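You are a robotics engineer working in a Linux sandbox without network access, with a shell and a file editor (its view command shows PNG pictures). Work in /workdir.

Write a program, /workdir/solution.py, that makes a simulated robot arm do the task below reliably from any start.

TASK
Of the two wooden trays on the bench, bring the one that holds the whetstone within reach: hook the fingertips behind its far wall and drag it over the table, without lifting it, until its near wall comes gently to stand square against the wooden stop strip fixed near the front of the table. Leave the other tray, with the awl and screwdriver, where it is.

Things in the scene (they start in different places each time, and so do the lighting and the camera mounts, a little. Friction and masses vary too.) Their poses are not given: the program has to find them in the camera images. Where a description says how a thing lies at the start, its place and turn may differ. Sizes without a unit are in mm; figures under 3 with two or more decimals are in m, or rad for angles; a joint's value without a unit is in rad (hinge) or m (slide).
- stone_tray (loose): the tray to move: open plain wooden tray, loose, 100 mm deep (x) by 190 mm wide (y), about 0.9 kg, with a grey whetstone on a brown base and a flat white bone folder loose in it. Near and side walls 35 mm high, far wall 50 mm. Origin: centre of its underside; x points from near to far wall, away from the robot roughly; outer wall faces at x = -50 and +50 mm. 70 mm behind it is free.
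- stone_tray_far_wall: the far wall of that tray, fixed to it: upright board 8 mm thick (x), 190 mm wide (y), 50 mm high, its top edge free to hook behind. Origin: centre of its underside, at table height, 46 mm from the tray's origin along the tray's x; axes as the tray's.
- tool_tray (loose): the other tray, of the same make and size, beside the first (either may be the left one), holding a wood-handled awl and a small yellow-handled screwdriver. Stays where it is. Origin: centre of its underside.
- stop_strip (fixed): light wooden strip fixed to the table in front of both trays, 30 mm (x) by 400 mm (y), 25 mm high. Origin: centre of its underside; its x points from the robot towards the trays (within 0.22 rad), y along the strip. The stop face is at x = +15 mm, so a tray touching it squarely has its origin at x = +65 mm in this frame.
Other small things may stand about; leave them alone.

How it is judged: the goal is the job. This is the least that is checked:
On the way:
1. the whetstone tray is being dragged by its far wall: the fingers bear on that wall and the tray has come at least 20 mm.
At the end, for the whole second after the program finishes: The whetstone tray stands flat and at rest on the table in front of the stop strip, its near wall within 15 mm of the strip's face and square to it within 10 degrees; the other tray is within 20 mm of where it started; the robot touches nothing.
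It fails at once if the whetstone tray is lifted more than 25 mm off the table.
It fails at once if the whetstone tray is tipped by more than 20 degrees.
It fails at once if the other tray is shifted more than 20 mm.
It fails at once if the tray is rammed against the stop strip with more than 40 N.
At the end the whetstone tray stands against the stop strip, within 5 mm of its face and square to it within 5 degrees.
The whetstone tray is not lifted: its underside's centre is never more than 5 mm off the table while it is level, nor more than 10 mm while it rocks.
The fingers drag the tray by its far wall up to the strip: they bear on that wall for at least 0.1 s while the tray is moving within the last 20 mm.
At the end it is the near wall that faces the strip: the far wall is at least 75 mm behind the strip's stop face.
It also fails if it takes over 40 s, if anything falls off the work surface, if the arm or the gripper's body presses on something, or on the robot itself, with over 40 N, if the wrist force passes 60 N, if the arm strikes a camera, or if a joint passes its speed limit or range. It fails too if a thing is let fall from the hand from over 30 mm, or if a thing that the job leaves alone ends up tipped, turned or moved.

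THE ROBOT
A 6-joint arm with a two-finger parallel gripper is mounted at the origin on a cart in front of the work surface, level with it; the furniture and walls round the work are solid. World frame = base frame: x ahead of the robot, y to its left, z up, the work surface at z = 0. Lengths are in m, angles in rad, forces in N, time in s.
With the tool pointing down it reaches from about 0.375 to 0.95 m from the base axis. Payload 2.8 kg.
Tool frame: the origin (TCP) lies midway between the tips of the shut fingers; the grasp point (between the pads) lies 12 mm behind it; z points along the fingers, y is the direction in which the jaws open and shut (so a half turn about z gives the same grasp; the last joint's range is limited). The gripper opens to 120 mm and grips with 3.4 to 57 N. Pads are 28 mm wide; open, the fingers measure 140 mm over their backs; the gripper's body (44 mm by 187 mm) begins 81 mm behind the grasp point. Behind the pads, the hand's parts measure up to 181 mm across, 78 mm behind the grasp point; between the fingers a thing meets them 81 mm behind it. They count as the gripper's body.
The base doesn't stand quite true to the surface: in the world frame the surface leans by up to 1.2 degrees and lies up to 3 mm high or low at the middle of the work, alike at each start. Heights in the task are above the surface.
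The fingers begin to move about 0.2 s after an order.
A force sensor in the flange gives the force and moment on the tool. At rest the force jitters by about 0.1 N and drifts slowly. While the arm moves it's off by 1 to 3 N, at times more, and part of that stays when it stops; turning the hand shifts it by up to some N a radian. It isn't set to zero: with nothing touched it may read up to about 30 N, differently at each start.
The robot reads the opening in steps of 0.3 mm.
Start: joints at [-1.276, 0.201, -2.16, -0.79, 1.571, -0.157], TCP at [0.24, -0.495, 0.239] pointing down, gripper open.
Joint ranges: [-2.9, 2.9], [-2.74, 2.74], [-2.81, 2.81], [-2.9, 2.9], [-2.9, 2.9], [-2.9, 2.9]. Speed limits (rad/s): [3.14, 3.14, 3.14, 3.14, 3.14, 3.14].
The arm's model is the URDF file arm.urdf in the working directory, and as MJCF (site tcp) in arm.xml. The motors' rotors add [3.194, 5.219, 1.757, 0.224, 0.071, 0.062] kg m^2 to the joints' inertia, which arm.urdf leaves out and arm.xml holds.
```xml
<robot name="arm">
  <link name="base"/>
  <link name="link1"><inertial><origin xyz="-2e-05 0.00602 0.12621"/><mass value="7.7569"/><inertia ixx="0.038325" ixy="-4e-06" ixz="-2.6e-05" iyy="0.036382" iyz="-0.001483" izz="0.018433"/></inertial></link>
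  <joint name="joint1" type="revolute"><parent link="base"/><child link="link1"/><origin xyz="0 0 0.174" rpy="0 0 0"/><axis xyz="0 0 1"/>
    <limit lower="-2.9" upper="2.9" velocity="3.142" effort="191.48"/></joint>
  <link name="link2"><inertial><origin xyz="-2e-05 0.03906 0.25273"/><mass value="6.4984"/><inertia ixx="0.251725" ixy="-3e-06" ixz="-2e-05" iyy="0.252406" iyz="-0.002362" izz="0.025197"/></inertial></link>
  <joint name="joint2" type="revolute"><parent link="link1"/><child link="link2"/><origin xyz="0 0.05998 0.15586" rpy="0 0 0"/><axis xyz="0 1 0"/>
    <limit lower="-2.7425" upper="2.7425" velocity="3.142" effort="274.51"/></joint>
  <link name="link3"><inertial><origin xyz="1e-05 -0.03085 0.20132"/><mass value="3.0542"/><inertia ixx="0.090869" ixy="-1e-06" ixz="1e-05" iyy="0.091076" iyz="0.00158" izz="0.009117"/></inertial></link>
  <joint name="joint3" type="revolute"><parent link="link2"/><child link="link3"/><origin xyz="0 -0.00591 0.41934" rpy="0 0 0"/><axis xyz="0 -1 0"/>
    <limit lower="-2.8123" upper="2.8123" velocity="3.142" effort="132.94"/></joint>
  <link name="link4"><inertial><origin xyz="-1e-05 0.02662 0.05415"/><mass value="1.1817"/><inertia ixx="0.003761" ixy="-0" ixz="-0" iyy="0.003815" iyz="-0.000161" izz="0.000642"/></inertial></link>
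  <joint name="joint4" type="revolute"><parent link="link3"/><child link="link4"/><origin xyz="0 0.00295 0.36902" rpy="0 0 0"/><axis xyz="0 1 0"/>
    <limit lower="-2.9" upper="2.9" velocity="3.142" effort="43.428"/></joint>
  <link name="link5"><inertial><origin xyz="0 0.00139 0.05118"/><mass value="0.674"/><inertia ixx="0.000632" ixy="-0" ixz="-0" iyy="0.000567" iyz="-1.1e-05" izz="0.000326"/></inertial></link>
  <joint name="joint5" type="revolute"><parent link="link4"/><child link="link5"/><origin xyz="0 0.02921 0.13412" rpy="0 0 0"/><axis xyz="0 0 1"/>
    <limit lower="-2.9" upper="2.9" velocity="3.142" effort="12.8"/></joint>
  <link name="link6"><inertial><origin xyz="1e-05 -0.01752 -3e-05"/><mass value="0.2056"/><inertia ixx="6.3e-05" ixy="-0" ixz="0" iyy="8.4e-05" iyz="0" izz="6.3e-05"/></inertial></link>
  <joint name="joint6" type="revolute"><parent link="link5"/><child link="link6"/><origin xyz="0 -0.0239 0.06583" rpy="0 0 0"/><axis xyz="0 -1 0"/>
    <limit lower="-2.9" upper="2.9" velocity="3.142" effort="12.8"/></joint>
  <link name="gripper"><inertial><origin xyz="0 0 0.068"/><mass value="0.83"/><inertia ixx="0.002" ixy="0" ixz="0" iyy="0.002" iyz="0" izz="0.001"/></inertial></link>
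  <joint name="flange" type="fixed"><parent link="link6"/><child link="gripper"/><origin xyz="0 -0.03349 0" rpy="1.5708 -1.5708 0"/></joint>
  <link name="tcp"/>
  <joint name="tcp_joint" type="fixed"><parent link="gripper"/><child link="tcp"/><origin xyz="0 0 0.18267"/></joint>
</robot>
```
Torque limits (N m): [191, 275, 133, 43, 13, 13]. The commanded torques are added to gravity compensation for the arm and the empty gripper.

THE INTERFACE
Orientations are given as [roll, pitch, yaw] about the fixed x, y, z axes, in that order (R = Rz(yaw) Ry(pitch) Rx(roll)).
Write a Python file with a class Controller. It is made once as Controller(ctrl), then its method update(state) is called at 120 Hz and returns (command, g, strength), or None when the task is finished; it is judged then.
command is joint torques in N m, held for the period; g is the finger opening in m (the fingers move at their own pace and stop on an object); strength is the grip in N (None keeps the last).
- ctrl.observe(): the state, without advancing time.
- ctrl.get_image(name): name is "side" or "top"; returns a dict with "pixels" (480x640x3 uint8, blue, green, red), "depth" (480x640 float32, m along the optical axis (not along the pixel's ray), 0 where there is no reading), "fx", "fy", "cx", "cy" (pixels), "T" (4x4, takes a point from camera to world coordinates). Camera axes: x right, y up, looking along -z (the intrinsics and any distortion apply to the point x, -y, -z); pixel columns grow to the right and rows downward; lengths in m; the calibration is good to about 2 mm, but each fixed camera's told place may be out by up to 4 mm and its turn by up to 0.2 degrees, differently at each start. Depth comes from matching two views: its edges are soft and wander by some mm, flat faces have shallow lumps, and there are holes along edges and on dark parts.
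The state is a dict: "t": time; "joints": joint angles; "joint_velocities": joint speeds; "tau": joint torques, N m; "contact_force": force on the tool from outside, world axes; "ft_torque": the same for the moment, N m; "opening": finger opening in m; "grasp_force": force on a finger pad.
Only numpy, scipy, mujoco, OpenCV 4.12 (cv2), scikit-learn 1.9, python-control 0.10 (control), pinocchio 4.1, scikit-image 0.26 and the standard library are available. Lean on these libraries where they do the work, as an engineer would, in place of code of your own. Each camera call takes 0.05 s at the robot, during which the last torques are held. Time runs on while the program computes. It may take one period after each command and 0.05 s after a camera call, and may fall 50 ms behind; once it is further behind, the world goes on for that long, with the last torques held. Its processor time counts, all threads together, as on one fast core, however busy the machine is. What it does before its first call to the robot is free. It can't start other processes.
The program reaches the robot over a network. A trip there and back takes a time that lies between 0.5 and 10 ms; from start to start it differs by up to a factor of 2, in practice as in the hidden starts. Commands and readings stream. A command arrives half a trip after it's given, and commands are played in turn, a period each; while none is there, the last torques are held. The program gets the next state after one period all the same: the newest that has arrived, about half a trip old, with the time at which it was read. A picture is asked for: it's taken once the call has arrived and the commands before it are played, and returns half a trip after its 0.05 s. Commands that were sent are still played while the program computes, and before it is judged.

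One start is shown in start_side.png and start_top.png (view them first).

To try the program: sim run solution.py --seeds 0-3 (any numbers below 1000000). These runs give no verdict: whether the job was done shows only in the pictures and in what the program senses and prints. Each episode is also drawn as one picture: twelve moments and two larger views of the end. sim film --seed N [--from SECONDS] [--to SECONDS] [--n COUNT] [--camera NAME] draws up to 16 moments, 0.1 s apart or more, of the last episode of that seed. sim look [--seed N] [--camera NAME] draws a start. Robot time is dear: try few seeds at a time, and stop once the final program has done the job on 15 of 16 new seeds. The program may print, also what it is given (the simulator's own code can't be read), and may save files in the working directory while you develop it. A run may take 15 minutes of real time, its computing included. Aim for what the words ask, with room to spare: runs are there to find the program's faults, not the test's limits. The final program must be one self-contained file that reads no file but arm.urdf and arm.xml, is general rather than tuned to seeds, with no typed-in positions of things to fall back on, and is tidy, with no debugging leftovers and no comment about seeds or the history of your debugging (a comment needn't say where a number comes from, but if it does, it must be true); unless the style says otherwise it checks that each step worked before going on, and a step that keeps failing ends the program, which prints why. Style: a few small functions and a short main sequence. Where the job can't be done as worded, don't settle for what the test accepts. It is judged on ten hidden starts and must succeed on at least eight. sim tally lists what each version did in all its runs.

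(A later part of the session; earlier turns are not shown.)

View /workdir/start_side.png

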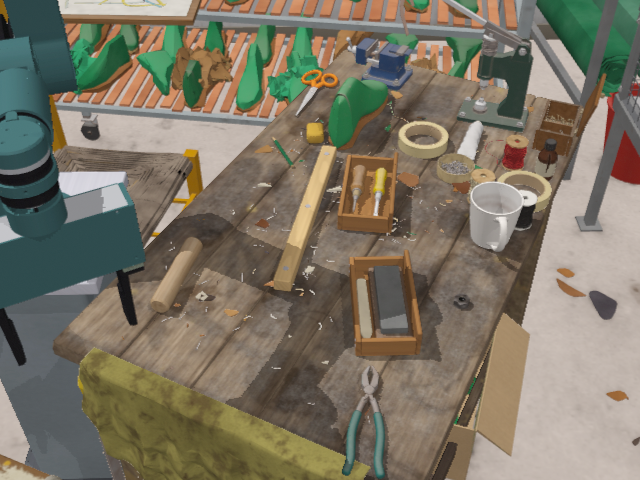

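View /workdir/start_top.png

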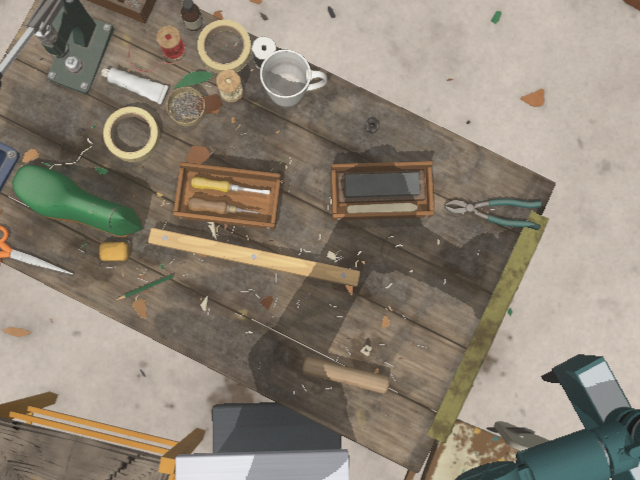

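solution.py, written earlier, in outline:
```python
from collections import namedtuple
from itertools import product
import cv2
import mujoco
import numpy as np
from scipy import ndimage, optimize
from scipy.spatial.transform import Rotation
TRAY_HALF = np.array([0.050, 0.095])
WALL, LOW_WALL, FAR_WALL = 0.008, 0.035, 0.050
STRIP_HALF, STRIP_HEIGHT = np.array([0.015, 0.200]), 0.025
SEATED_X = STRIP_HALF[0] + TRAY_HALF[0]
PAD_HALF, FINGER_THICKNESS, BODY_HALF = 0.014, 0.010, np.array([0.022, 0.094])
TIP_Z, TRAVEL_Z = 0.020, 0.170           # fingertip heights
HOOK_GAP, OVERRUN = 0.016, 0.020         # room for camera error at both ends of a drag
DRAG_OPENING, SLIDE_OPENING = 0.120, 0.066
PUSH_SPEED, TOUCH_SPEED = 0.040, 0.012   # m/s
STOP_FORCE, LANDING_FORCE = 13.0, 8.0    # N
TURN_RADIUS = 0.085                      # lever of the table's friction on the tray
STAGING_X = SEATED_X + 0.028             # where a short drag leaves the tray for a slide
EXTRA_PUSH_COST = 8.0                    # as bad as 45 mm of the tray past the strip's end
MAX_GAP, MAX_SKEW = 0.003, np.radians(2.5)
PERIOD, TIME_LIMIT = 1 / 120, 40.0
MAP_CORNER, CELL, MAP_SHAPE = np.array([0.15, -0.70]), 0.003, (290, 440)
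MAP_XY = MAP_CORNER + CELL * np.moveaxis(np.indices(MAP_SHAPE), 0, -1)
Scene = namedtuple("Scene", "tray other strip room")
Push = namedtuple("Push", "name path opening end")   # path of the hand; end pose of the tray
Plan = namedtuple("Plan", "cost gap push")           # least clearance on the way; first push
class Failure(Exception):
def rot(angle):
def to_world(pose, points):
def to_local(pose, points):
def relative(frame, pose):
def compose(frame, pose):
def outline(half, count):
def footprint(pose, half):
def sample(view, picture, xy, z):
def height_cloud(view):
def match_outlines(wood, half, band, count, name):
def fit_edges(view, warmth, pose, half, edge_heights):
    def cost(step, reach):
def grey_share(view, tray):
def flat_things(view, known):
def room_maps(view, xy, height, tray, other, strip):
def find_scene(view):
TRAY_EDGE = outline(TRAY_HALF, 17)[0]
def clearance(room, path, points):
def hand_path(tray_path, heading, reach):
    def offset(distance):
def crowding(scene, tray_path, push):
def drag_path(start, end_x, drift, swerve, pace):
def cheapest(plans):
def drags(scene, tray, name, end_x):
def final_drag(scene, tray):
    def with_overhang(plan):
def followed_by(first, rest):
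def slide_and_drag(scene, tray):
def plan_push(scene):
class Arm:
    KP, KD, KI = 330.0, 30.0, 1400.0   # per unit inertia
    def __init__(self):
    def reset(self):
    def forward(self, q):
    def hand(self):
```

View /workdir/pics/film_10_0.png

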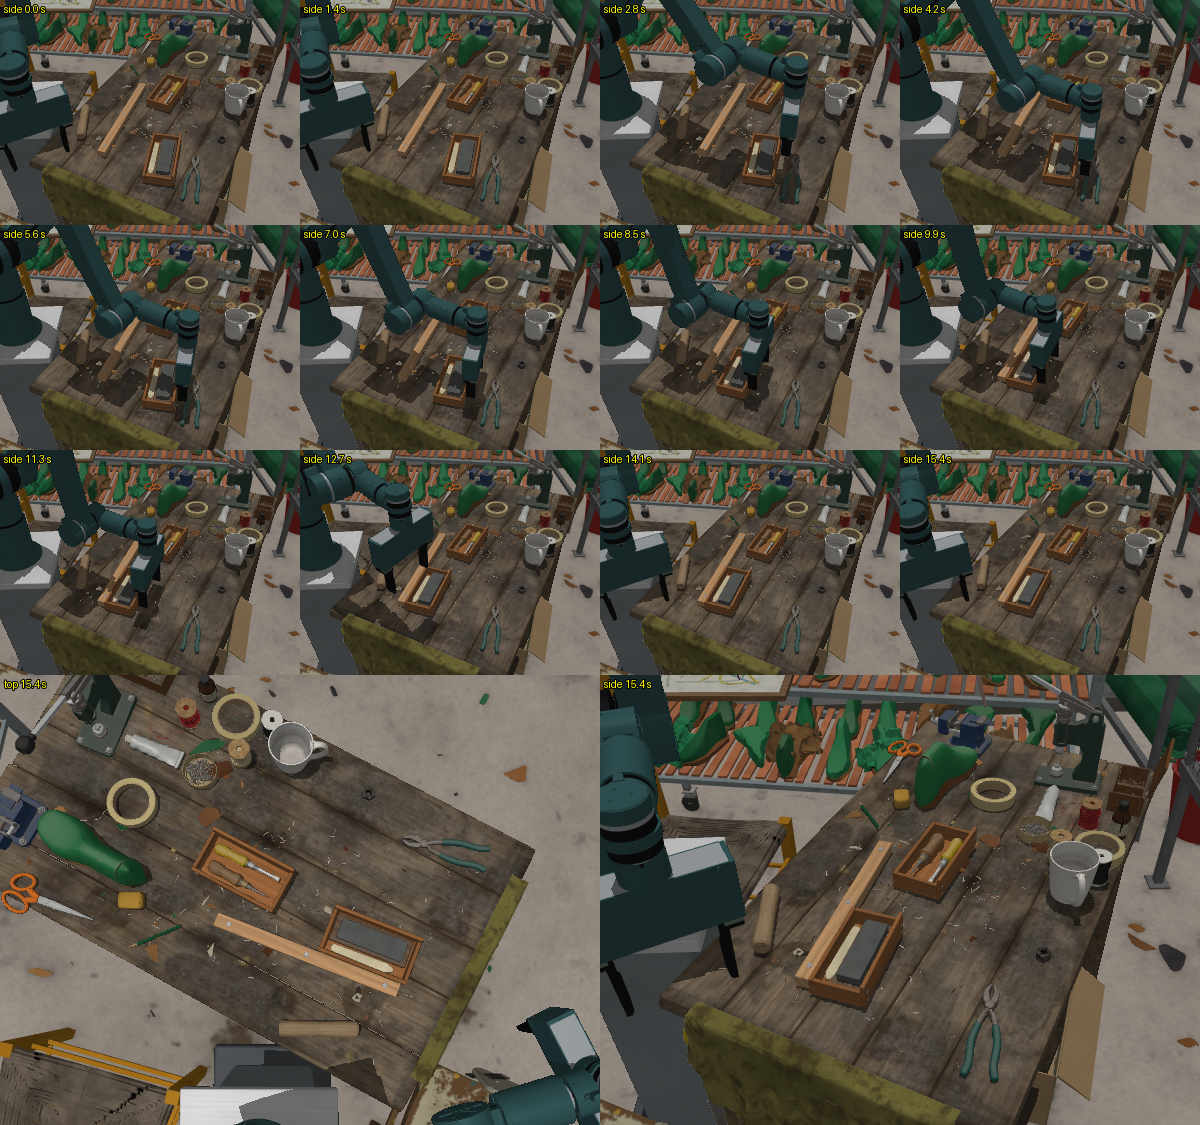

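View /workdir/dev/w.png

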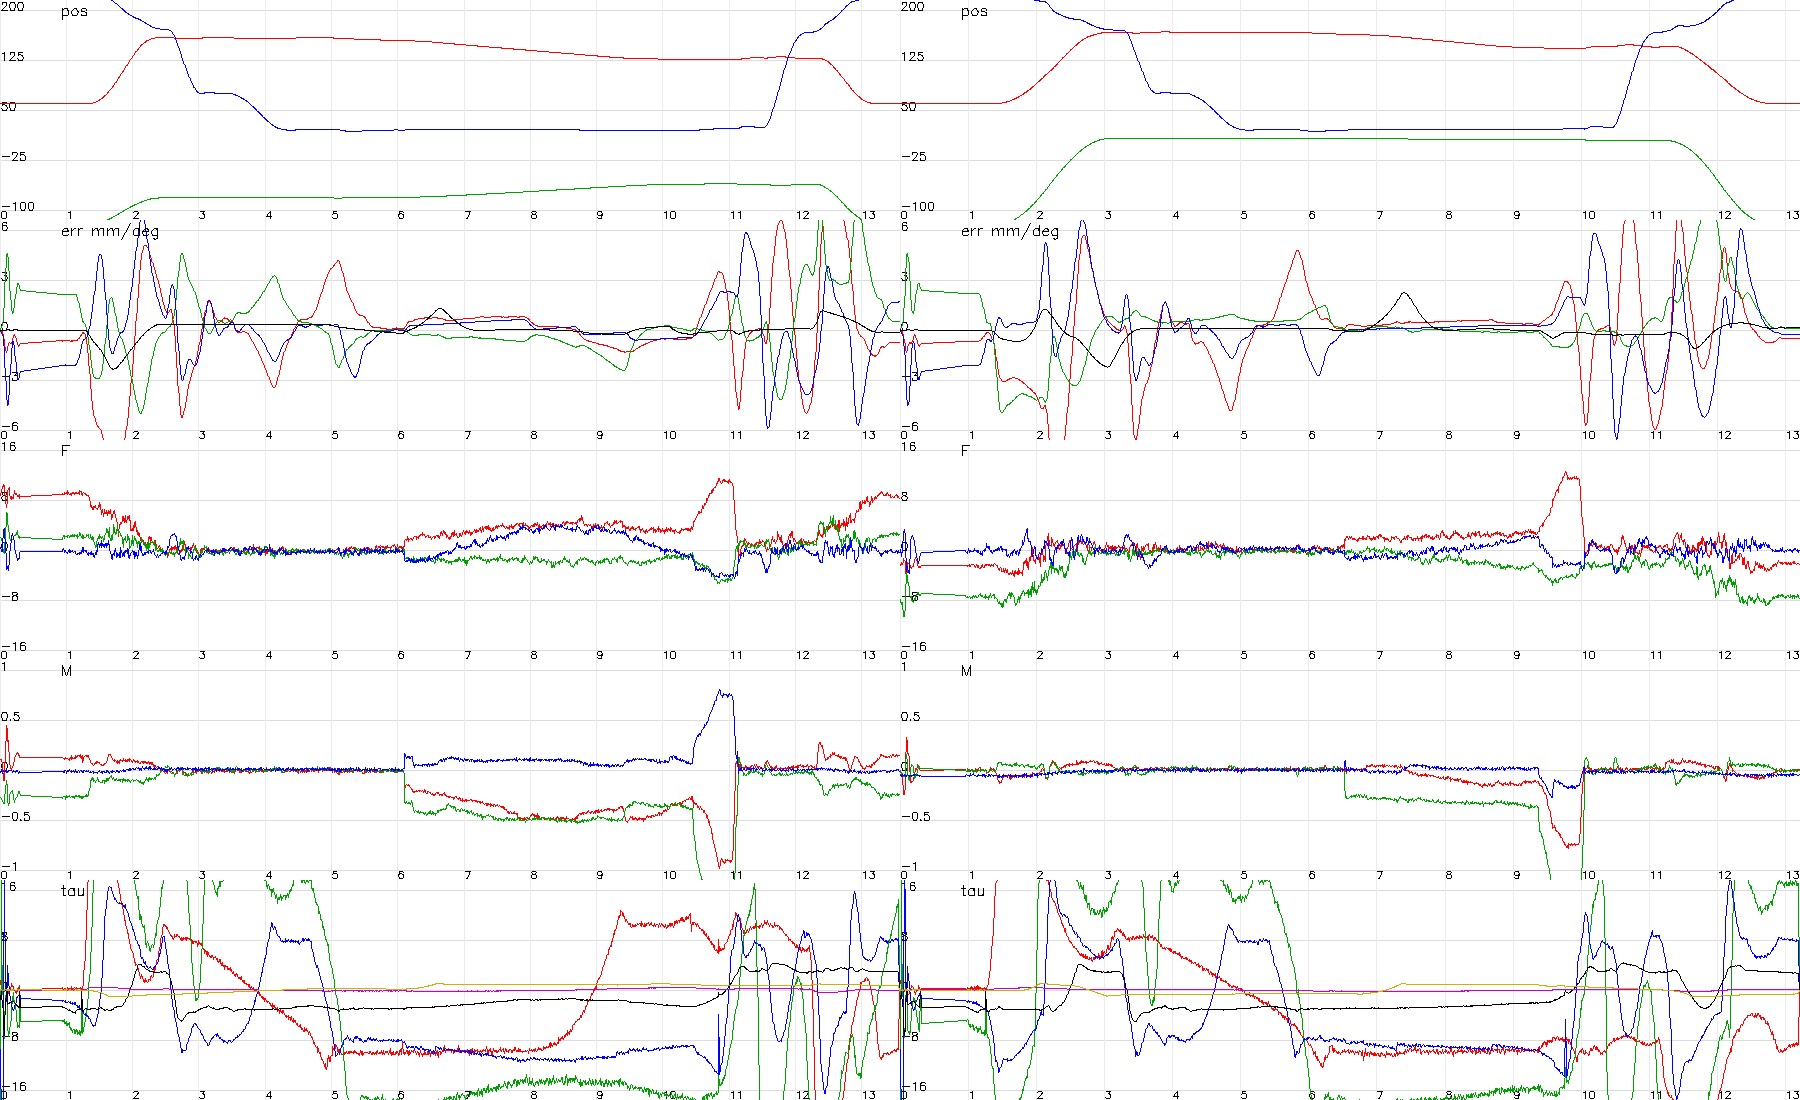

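```bash
cd /workdir; cat > dev/col.py <<'E'
import sys,pickle;sys.path.insert(0,'/workdir')
from solution import *
np.set_printoptions(precision=2,suppress=True)
v=pickle.load(open(f'dev/g0.pkl','rb'))['top'][0];xy,h=height_cloud(v)
bench=(np.abs(h)<.005)&(v['depth']>0)
for i in range(1,33):
    v['pixels']=cv2.imread(f'pics/look_{i}.png')
    b,g,r=np.moveaxis(np.float32(v['pixels']),-1,0);w=r-b;t=w/(r+10);bt=np.median(t[bench])
    wood=np.clip((t-bt-.03)/.1,0,1)*((xy[...,0]>.28)&(xy[...,1]>-.42)&(xy[...,1]<.32));wood=sample(v,np.float32(wood),MAP_XY,.035)
    try:
        tr=[fit_edges(v,w,p,TRAY_HALF,[.05]+[.035]*3) for p in match_outlines(wood,TRAY_HALF,WALL,2,'t')]
        st=fit_edges(v,w,match_outlines(wood,STRIP_HALF,.015,1,'s')[0],STRIP_HALF,[.025]*4)
    except Failure as e: print(i+7,e,bt);continue
    f=lambda p,hf,z,im:np.percentile(sample(v,im,to_world(p,outline(hf,30)[0]),z),[15,50])
    print(i+7,round(bt,2),'tray',f(tr[0],TRAY_HALF-.004,.038,t),'strip',f(st,STRIP_HALF-.008,.025,t),'grey',np.array([grey_share(v,p) for p in tr]))
import glob
for f in glob.glob('dev/log_*'):
    L,_=pickle.load(open(f,'rb'));
E
python3 dev/col.py; cat > dev/fr.py <<'E'
import sys,pickle,glob;sys.path.insert(0,'/workdir')
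from solution import *
np.set_printoptions(precision=2,suppress=True)
for f in glob.glob('dev/log_*'):
    L,_=pickle.load(open(f,'rb'));a=Arm();a.q=np.array([-1.276,.2056,-2.1668,-.786,1.571,-.157]);Q=[]
    for r in L: a.q=a.solve(r[1:5]);Q.append(a.q-r[15:21])
    Q=ndimage.gaussian_filter1d(np.array(Q),3,axis=0);V=np.gradient(Q,axis=0)*120;A=np.gradient(V,axis=0)*120
    T=L[:,21:27].copy()
    for i in range(len(L)):
        a.forward(Q[i]);m=np.zeros(6);mujoco.mj_mulM(a.model,a.data,m,A[i]);T[i]-=m
    for j in range(6):
        k=(np.abs(V[:,j])>.02)&(L[:,0]>1.3)
        print(j,np.linalg.lstsq(np.c_[np.sign(V[k,j]),V[k,j],np.ones(k.sum())],T[k,j],rcond=None)[0],end=' ')
    print()
E
python3 dev/fr.py
```

```text
8 cannot find s 0.2556391
9 0.22 tray [0.51 0.51] strip [0.36 0.37] grey [0.62 0.05]
10 0.22 tray [0.49 0.49] strip [0.35 0.36] grey [0.62 0.06]
11 0.21 tray [0.47 0.5 ] strip [0.32 0.34] grey [0.65 0.06]
12 0.2 tray [0.48 0.49] strip [0.33 0.34] grey [0.61 0.05]
13 0.2 tray [0.44 0.49] strip [0.35 0.36] grey [0.07 0.65]
14 0.22 tray [0.48 0.49] strip [0.34 0.35] grey [0.06 0.64]
15 0.22 tray [0.46 0.49] strip [0.34 0.35] grey [0.64 0.06]
16 0.21 tray [0.49 0.5 ] strip [0.34 0.35] grey [0.62 0.06]
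17 0.25 tray [0.45 0.49] strip [0.39 0.4 ] grey [0.05 0.61]
18 0.22 tray [0.49 0.5 ] strip [0.36 0.37] grey [0.06 0.61]
19 0.21 tray [0.49 0.5 ] strip [0.37 0.38] grey [0.62 0.05]
20 0.2 tray [0.47 0.48] strip [0.33 0.37] grey [0.63 0.07]
21 0.2 tray [0.47 0.49] strip [0.36 0.36] grey [0.06 0.62]
22 cannot find s 0.22929937
23 0.23 tray [0.49 0.5 ] strip [0.39 0.4 ] grey [0.56 0.06]
24 0.21 tray [0.47 0.5 ] strip [0.3  0.32] grey [0.06 0.65]
25 0.21 tray [0.46 0.47] strip [0.32 0.34] grey [0.62 0.05]
26 0.19 tray [0.47 0.48] strip [0.33 0.34] grey [0.65 0.06]
27 0.21 tray [0.48 0.5 ] strip [0.37 0.37] grey [0.59 0.07]
28 0.18 tray [0.46 0.49] strip [0.31 0.33] grey [0.68 0.06]
29 0.23 tray [0.49 0.5 ] strip [0.35 0.37] grey [0.07 0.62]
30 0.19 tray [0.46 0.49] strip [0.37 0.38] grey [0.62 0.06]
31 0.21 tray [0.47 0.49] strip [0.32 0.33] grey [0.06 0.62]
32 0.18 tray [0.49 0.49] strip [0.33 0.34] grey [0.06 0.66]
33 0.18 tray [0.48 0.49] strip [0.3  0.32] grey [0.67 0.06]
34 0.24 tray [0.48 0.51] strip [0.29 0.32] grey [0.64 0.06]
35 0.21 tray [0.46 0.49] strip [0.36 0.36] grey [0.62 0.05]
36 0.24 tray [0.49 0.51] strip [0.33 0.34] grey [0.04 0.55]
37 0.22 tray [0.49 0.5 ] strip [0.34 0.35] grey [0.62 0.05]
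38 0.21 tray [0.47 0.49] strip [0.31 0.34] grey [0.65 0.04]
39 0.22 tray [0.49 0.51] strip [0.33 0.34] grey [0.64 0.06]
0 [10.85  4.17  0.38] 1 [16.96  8.95  0.67] 2 [ 8.7   1.99 -0.85] 3 [2.58 1.35 0.3 ] 4 [-0.27  3.75  0.02] 5 [0.84 0.28 0.02] 
0 [10.45  4.69  0.27] 1 [17.76  7.24  0.08] 2 [ 8.48  1.44 -0.41] 3 [2.74 1.34 0.11] 4 [0.02 1.23 0.02] 5 [0.78 0.43 0.  ]
```

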